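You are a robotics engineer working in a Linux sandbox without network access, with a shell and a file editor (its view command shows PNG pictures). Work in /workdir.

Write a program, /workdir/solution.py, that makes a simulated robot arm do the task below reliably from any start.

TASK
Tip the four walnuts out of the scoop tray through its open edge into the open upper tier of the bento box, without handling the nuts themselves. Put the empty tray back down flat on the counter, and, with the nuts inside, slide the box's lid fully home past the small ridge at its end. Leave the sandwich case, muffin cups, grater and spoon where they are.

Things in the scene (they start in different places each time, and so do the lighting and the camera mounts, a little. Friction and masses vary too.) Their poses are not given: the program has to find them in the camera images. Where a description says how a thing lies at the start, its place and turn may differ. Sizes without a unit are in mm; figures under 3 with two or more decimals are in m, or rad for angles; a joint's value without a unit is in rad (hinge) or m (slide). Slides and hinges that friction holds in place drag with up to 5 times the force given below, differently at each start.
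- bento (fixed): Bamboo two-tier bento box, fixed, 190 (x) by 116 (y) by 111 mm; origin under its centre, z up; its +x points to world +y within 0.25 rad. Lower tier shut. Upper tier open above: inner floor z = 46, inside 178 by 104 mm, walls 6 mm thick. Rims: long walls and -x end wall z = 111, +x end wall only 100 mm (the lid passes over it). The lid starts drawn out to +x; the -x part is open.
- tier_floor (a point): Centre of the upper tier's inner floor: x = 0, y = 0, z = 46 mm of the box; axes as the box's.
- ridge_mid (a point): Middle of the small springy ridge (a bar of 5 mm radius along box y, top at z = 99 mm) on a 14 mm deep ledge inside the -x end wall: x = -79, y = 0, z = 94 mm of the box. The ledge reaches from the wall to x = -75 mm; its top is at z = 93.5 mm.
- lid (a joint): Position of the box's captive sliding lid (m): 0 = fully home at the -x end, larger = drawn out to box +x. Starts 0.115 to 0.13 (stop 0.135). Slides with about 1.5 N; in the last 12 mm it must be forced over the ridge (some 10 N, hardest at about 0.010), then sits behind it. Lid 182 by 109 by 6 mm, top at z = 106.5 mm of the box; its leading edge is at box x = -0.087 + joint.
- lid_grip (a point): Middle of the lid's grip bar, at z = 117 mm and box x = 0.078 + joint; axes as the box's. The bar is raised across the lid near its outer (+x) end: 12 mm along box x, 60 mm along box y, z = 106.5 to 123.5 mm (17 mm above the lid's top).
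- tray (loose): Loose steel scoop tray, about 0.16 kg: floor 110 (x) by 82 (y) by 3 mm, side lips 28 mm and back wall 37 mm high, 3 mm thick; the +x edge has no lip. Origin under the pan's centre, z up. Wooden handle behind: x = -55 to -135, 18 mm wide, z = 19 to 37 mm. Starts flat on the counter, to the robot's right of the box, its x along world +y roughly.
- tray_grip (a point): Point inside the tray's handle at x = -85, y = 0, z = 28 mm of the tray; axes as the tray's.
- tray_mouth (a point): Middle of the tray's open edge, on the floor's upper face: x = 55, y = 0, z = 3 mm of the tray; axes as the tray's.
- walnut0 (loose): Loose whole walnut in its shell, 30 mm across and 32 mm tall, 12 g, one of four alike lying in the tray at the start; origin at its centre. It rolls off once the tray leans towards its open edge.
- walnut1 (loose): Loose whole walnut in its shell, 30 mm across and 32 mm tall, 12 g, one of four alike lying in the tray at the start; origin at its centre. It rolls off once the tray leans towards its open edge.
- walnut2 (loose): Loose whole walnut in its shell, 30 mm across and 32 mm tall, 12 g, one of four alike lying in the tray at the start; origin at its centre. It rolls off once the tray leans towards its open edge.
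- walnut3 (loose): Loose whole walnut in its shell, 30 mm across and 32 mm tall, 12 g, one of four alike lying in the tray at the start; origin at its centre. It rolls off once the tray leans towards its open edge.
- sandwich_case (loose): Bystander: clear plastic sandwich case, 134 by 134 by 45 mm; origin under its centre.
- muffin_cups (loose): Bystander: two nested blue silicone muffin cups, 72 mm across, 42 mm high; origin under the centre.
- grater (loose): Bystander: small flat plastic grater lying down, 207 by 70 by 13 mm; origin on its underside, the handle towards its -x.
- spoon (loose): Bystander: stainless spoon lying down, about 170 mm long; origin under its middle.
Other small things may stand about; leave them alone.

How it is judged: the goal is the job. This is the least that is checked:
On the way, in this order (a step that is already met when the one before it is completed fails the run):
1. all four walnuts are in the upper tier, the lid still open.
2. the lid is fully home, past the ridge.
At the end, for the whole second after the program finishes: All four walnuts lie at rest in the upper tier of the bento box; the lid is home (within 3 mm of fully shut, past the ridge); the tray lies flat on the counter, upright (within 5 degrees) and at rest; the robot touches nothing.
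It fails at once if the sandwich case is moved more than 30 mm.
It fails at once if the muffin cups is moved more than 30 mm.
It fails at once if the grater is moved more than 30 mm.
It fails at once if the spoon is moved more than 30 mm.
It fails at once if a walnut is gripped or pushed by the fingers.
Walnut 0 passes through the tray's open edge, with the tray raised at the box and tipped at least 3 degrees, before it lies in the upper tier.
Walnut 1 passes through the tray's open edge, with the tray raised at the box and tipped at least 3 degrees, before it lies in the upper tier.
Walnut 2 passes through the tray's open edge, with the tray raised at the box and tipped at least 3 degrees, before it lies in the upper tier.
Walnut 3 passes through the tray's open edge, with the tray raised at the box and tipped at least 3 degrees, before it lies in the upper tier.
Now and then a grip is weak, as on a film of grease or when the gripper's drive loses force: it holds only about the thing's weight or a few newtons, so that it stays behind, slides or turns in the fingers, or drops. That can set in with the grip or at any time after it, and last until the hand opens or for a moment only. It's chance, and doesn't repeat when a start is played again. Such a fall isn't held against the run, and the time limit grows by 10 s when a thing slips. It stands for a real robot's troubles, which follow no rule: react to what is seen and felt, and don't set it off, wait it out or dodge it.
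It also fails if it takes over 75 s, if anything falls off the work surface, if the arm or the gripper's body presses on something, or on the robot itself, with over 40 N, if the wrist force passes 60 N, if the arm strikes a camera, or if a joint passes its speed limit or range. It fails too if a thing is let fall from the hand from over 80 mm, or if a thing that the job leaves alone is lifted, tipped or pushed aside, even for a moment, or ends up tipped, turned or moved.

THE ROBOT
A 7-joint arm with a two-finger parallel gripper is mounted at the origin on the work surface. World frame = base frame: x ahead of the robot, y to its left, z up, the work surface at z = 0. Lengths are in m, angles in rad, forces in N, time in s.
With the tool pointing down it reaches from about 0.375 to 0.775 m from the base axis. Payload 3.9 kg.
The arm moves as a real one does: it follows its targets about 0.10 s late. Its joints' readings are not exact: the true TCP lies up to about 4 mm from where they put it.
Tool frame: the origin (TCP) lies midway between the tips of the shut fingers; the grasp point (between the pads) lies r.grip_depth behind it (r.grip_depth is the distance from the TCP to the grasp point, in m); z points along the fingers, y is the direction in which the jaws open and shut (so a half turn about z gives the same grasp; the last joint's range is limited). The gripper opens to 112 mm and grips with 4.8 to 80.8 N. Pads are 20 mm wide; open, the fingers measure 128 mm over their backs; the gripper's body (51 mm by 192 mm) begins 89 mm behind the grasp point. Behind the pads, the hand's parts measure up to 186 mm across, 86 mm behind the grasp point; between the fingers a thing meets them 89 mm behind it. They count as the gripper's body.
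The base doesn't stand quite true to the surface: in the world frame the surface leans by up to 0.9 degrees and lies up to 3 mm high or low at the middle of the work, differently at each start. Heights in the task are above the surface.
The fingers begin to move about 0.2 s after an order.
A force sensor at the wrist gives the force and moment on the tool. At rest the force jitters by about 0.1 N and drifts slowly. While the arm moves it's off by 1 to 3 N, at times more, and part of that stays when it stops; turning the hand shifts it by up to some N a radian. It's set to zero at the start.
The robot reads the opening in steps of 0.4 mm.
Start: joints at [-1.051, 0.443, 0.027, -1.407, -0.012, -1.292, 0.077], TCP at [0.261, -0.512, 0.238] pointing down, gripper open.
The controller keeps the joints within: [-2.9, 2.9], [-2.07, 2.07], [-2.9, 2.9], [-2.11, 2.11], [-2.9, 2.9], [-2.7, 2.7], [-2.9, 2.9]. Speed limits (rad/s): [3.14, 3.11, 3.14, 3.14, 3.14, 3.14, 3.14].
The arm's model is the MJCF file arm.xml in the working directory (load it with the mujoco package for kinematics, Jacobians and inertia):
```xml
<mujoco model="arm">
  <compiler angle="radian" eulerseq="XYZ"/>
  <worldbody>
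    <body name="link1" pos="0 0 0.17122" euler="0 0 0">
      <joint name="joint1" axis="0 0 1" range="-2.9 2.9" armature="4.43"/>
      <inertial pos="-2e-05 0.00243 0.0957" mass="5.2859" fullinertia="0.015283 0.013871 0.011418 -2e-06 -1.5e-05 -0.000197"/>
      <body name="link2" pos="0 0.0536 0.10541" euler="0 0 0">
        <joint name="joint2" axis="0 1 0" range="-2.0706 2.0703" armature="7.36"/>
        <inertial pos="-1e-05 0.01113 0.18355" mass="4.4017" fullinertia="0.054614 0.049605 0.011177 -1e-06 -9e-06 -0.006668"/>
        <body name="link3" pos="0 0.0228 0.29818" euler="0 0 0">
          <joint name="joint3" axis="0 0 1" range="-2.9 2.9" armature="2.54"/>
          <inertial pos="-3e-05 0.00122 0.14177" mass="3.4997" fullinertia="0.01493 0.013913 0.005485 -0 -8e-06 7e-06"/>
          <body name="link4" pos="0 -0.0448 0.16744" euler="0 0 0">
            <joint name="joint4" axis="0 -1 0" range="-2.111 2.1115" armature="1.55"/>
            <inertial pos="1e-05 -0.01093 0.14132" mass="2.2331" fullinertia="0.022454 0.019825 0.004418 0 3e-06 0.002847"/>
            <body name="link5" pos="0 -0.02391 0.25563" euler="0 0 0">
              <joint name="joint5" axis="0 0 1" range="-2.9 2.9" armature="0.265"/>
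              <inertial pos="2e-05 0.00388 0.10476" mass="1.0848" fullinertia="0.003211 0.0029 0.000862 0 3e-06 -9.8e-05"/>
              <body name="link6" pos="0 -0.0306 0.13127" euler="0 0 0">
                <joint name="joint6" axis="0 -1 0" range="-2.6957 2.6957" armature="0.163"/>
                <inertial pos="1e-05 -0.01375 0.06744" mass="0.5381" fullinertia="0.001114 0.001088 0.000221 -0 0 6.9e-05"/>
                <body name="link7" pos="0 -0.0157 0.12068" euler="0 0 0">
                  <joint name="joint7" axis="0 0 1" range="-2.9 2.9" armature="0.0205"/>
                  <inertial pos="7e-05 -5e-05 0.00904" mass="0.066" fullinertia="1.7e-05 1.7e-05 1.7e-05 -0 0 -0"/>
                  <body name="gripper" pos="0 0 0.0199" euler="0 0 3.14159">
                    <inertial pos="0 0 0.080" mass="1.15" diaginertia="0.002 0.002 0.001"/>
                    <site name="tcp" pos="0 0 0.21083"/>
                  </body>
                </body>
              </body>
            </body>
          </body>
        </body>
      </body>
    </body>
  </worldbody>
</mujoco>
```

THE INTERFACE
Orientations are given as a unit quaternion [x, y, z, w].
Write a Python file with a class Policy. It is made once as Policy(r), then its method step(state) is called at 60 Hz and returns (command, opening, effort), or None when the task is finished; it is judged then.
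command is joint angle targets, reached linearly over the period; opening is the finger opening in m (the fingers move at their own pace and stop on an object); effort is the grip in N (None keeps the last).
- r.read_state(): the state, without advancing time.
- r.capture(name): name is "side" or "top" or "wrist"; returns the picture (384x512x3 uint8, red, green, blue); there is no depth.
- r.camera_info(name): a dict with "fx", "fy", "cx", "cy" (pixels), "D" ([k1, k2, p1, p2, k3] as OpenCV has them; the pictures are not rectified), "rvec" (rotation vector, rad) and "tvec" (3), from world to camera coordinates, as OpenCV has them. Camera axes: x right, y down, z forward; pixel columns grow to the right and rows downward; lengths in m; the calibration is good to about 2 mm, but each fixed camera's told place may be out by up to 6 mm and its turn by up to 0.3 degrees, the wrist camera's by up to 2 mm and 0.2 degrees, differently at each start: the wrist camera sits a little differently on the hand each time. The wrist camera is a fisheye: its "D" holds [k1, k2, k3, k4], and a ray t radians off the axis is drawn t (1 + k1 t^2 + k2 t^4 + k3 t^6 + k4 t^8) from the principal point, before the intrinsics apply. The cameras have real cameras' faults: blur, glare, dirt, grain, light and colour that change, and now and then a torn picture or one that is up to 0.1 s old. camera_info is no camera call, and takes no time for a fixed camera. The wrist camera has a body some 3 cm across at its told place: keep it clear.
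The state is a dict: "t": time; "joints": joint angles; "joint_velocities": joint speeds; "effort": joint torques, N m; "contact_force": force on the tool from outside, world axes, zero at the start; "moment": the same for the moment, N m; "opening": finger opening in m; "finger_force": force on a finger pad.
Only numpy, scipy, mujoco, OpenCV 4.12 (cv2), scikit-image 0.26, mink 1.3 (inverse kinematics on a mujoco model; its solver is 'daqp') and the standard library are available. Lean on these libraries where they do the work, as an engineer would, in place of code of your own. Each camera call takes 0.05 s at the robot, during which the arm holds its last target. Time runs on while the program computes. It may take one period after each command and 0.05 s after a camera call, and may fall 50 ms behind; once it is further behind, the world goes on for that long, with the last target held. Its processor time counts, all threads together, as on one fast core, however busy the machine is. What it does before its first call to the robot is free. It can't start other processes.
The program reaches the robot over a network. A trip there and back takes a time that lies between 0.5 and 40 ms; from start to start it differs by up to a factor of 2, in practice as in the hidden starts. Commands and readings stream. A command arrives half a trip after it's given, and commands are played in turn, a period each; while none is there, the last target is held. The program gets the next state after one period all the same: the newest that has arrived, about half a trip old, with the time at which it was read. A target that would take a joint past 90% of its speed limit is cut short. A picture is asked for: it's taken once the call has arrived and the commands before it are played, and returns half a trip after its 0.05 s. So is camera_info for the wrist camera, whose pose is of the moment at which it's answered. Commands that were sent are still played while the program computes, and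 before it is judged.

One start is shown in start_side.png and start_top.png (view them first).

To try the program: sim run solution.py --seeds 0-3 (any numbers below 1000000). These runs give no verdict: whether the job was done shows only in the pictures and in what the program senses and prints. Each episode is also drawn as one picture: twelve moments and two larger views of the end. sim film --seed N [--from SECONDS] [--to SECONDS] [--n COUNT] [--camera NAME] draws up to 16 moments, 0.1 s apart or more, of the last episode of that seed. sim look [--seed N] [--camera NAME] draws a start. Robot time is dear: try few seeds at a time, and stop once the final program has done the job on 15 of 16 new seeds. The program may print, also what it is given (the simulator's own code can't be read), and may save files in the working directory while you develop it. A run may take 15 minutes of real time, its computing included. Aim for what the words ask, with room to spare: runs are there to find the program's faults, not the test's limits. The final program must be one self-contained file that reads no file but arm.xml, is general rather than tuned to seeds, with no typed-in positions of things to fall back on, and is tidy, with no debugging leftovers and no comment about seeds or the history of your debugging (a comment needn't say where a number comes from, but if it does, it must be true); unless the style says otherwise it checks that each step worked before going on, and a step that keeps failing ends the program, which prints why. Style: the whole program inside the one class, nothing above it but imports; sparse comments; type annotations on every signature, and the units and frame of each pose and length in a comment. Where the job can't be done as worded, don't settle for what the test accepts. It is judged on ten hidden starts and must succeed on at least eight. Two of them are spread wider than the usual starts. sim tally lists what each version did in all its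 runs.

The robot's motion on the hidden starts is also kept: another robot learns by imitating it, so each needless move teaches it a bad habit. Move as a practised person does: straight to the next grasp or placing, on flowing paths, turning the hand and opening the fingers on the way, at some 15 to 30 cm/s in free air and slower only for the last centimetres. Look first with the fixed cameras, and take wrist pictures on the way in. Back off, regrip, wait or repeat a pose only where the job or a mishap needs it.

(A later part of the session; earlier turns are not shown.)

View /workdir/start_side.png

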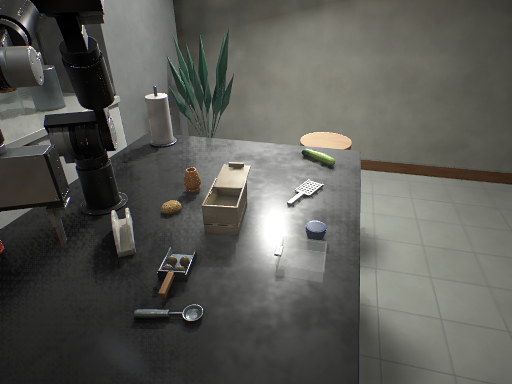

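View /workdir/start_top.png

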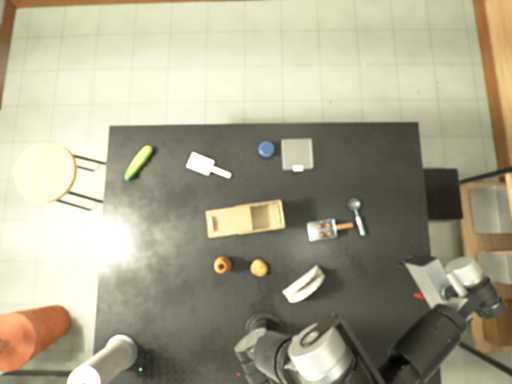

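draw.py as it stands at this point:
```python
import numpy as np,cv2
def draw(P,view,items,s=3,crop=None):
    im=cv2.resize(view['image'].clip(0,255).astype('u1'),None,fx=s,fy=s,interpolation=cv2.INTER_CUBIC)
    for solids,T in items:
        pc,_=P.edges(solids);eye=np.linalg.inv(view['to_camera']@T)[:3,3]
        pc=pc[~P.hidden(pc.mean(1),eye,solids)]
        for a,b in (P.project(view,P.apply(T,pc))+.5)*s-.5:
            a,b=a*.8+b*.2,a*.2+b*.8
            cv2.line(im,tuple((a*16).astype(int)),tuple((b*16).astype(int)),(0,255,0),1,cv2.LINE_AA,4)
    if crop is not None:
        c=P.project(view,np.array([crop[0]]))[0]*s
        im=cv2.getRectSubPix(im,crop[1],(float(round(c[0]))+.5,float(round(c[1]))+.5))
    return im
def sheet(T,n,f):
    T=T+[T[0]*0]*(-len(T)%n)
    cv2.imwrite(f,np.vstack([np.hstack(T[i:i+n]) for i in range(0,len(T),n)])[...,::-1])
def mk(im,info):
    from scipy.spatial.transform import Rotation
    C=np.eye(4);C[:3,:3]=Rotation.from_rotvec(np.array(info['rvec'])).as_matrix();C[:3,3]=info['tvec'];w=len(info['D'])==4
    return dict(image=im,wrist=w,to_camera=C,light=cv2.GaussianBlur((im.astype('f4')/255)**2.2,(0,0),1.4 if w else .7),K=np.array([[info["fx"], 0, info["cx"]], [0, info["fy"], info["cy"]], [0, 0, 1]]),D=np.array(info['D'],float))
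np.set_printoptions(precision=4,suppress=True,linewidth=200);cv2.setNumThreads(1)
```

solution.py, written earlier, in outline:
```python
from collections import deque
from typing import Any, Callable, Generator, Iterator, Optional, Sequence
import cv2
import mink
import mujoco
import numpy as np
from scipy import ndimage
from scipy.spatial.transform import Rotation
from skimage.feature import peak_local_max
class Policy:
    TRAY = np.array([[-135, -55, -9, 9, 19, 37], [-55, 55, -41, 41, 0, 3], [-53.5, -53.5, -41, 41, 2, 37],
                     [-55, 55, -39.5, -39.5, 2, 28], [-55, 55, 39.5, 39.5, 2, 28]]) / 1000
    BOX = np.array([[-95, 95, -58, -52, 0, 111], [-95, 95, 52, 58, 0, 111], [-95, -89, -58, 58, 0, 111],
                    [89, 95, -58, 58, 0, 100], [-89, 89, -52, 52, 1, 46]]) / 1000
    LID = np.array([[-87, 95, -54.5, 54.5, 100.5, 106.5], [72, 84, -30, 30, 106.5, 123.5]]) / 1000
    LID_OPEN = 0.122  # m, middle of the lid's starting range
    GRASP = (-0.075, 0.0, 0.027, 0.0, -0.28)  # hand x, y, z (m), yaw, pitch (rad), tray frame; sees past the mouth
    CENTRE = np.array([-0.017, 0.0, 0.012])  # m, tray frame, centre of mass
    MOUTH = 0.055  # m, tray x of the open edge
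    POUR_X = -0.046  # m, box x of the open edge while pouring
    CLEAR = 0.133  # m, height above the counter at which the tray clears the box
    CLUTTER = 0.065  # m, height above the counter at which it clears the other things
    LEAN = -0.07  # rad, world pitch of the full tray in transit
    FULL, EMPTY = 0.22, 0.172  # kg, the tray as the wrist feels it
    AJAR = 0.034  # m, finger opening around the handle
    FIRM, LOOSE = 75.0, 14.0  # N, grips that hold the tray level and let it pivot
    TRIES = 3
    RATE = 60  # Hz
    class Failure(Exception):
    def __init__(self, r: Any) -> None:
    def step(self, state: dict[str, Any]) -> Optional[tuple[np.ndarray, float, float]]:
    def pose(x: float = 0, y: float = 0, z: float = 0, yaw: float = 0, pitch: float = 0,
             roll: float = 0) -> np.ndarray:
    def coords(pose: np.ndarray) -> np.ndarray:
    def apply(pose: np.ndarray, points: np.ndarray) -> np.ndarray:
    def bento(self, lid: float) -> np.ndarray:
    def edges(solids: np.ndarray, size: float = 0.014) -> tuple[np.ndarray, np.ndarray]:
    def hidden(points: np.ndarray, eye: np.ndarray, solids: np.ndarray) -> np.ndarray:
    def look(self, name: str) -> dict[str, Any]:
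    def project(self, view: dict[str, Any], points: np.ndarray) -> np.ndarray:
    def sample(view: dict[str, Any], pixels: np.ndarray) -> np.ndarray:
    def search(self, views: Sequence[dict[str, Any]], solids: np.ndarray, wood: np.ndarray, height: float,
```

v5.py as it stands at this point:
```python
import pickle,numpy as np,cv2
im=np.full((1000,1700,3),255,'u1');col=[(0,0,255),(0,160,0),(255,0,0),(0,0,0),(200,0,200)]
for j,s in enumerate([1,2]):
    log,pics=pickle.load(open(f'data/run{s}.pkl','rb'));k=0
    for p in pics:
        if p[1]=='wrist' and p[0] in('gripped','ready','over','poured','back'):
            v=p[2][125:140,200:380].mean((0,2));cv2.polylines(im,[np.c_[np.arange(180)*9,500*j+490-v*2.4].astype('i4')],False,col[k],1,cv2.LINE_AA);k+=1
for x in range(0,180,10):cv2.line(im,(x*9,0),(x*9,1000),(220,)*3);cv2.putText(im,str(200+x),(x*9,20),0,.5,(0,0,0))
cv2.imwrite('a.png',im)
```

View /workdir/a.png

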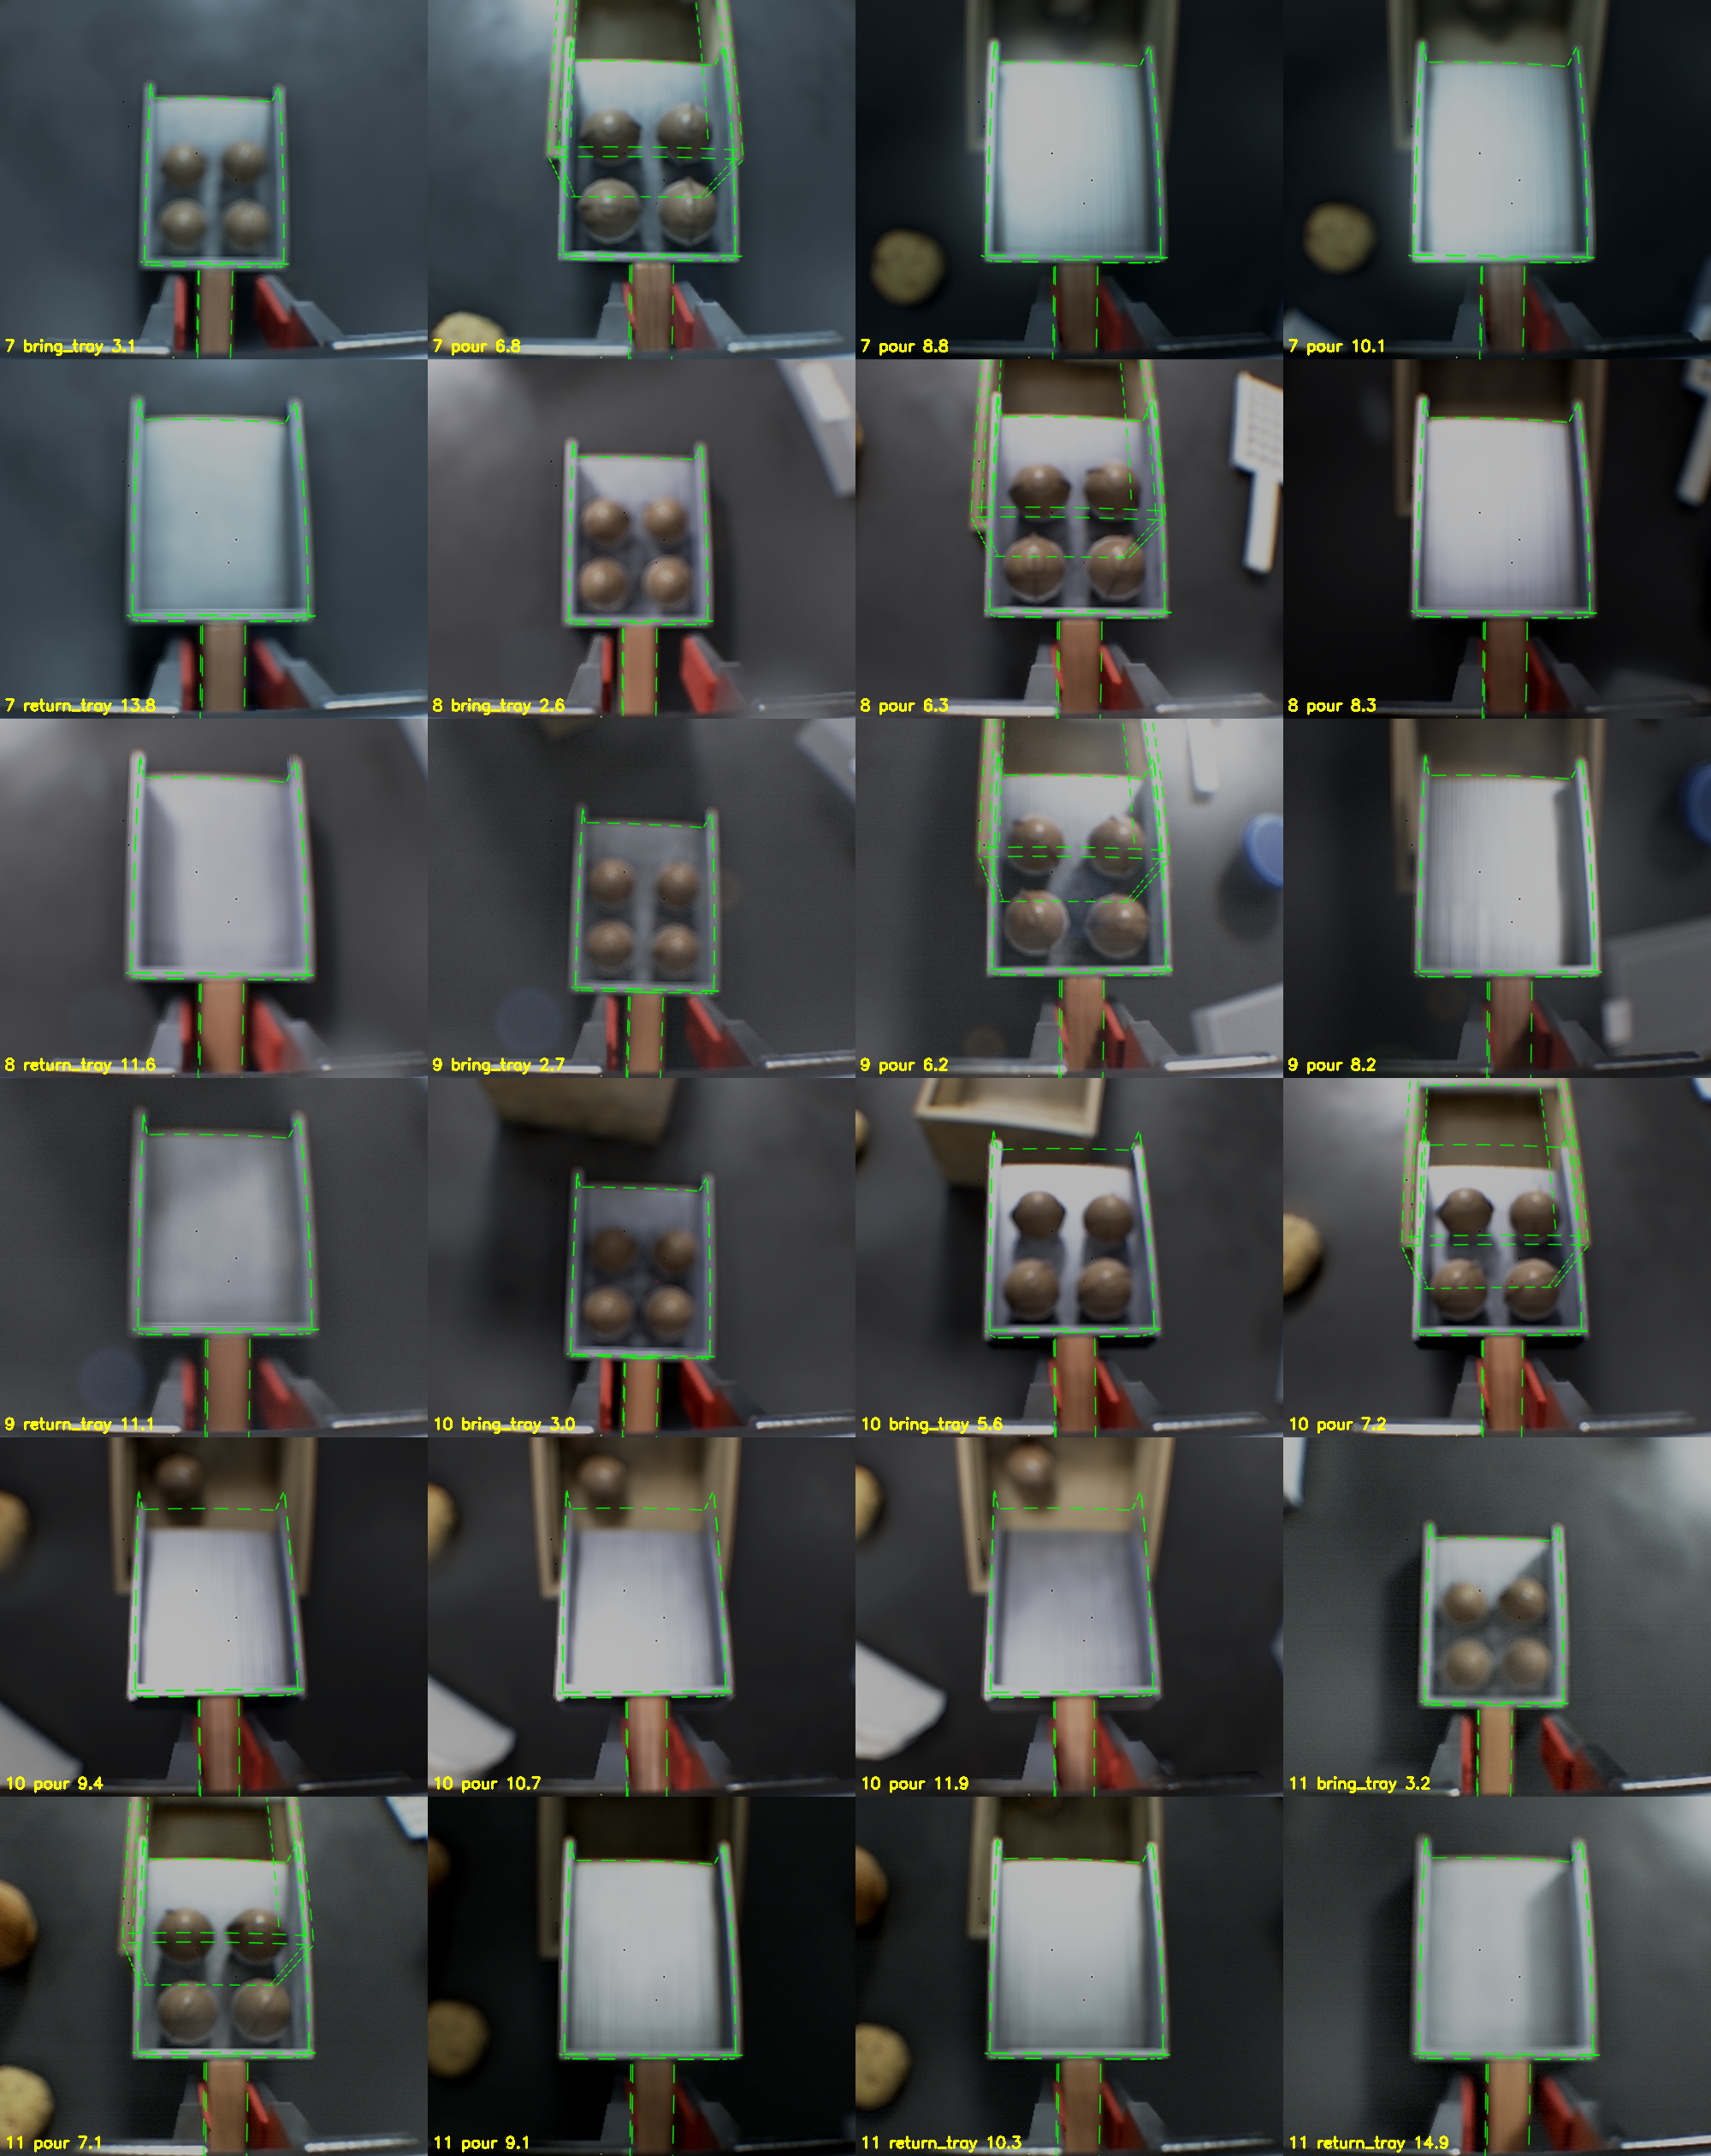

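```bash
cd /workdir; cat > ld.py <<'E'
import pickle,sys,numpy as np,cv2
S=sys.argv[1:];h=220;im=np.full((h*len(S),1800,3),255,'u1')
for i,s in enumerate(S):
    log,pics=pickle.load(open(f'data/run{s}.pkl','rb'));t=np.array([l[0]['t'] for l in log]);x=(t-3)*110
    for u in(-.1,-.05,0,.05,.1):cv2.line(im,(0,int(i*h+110-u*700)),(1800,int(i*h+110-u*700)),(215,)*3)
    for u in range(3,20):cv2.putText(im,str(u),((u-3)*110,i*h+h-4),0,.4,(0,0,0))
    cv2.putText(im,s,(5,i*h+25),0,.8,(0,0,0))
    for v,c in[(np.clip([l[3] for l in log],-.15,.15)*700,(0,0,255)),(np.array([l[0]['finger_force'] for l in log])*1.3,(0,150,0)),(np.array([l[2][2] for l in log])*600-100,(255,0,0)),(np.clip([l[0]['contact_force'][2] for l in log],-10,30)*4-70,(150,150,150))]:
        cv2.polylines(im,[np.c_[x,i*h+110-v].astype('i4')],False,c,1,cv2.LINE_AA)
cv2.imwrite('p.png',im)
E
python ld.py 7 8 9 10 11 12
cat > bx.py <<'E'
import pickle,sys,numpy as np,types
from draw import *
from solution import Policy
P=Policy(types.SimpleNamespace(grip_depth=.0115));inv=np.linalg.inv
for s in sys.argv[1:]:
    log,pics=pickle.load(open(f'data/run{s}.pkl','rb'))
    L=[l for l in log if l[4]=='shut_lid']
    if not L:continue
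    b0,t0=pics[1][6][0][1],pics[1][6][1][1];t1=pics[2][6][0][1];bw=[f[1] for p in pics[2:] for f in p[6] if f[0][0,5]>.1][0]
    stop=min((l[2][:3] for l in L if np.dot(l[0]['contact_force'],bw[:3,0])>10),key=lambda p:p@bw[:3,0])
    true=bw@P.pose(P.apply(inv(bw),stop)[0]-.094);e=lambda p:(P.apply(inv(true),p)[:2]*1e3).round()
    o=[]
    for p in pics[:2]:
        v=mk(p[2],p[3]);b=P.fit([v],P.bento(.122),b0,[.007,.007,0,.02,0,0])[0];t=P.fit([v],P.TRAY,t1@P.pose(z=-t1[2,3]),[.007,.007,0,.01,0,0])[0];o+=[e(b[:3,3]),e((b-t+t1)[:3,3])]
    print(s,'fixed',e(b0[:3,3]),'cm',e((b0+t1-t0)[:3,3]),'wrist',e(bw[:3,3]),'top',o[:2],'side',o[2:])
E
python bx.py 3 4 5 6 7 8 9 11 12
```

View /workdir/p.png

```text
3 fixed [-4.  0.] cm [-1.  9.] wrist [-4.  0.] top [array([-4.,  7.]), array([-6., 13.])] side [array([-16.,  -5.]), array([-11.,   6.])]
4 fixed [ 5. 11.] cm [1. 8.] wrist [5. 0.] top [array([5., 7.]), array([1., 4.])] side [array([12., 16.]), array([ 7., 12.])]
5 fixed [1. 3.] cm [-0.  3.] wrist [15. -0.] top [array([-2., -2.]), array([-8., -2.])] side [array([8., 5.]), array([8., 4.])]
6 fixed [13.  1.] cm [9. 1.] wrist [ 4. -0.] top [array([12.,  1.]), array([14., -2.])] side [array([15.,  1.]), array([7., 1.])]
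7 fixed [1. 5.] cm [-0.  4.] wrist [ 2. -0.] top [array([1., 2.]), array([-1.,  5.])] side [array([2., 5.]), array([2., 5.])]
8 fixed [-8.  0.] cm [-7.  1.] wrist [-3.  0.] top [array([-3., -0.]), array([-6.,  2.])] side [array([-15.,   1.]), array([-13.,   3.])]
9 fixed [-3.  5.] cm [-9.  5.] wrist [9. 0.] top [array([ 1., -8.]), array([-4.,  1.])] side [array([-3.,  7.]), array([-9.,  6.])]
11 fixed [-13.   4.] cm [-17.   4.] wrist [-5.  0.] top [array([-17.,  10.]), array([-21.,   5.])] side [array([-11.,   4.]), array([-15.,   6.])]
12 fixed [-8.  9.] cm [-13.   2.] wrist [6. 0.] top [array([-5.,  2.]), array([-13.,   2.])] side [array([-9., 11.]), array([-14.,   4.])]
```

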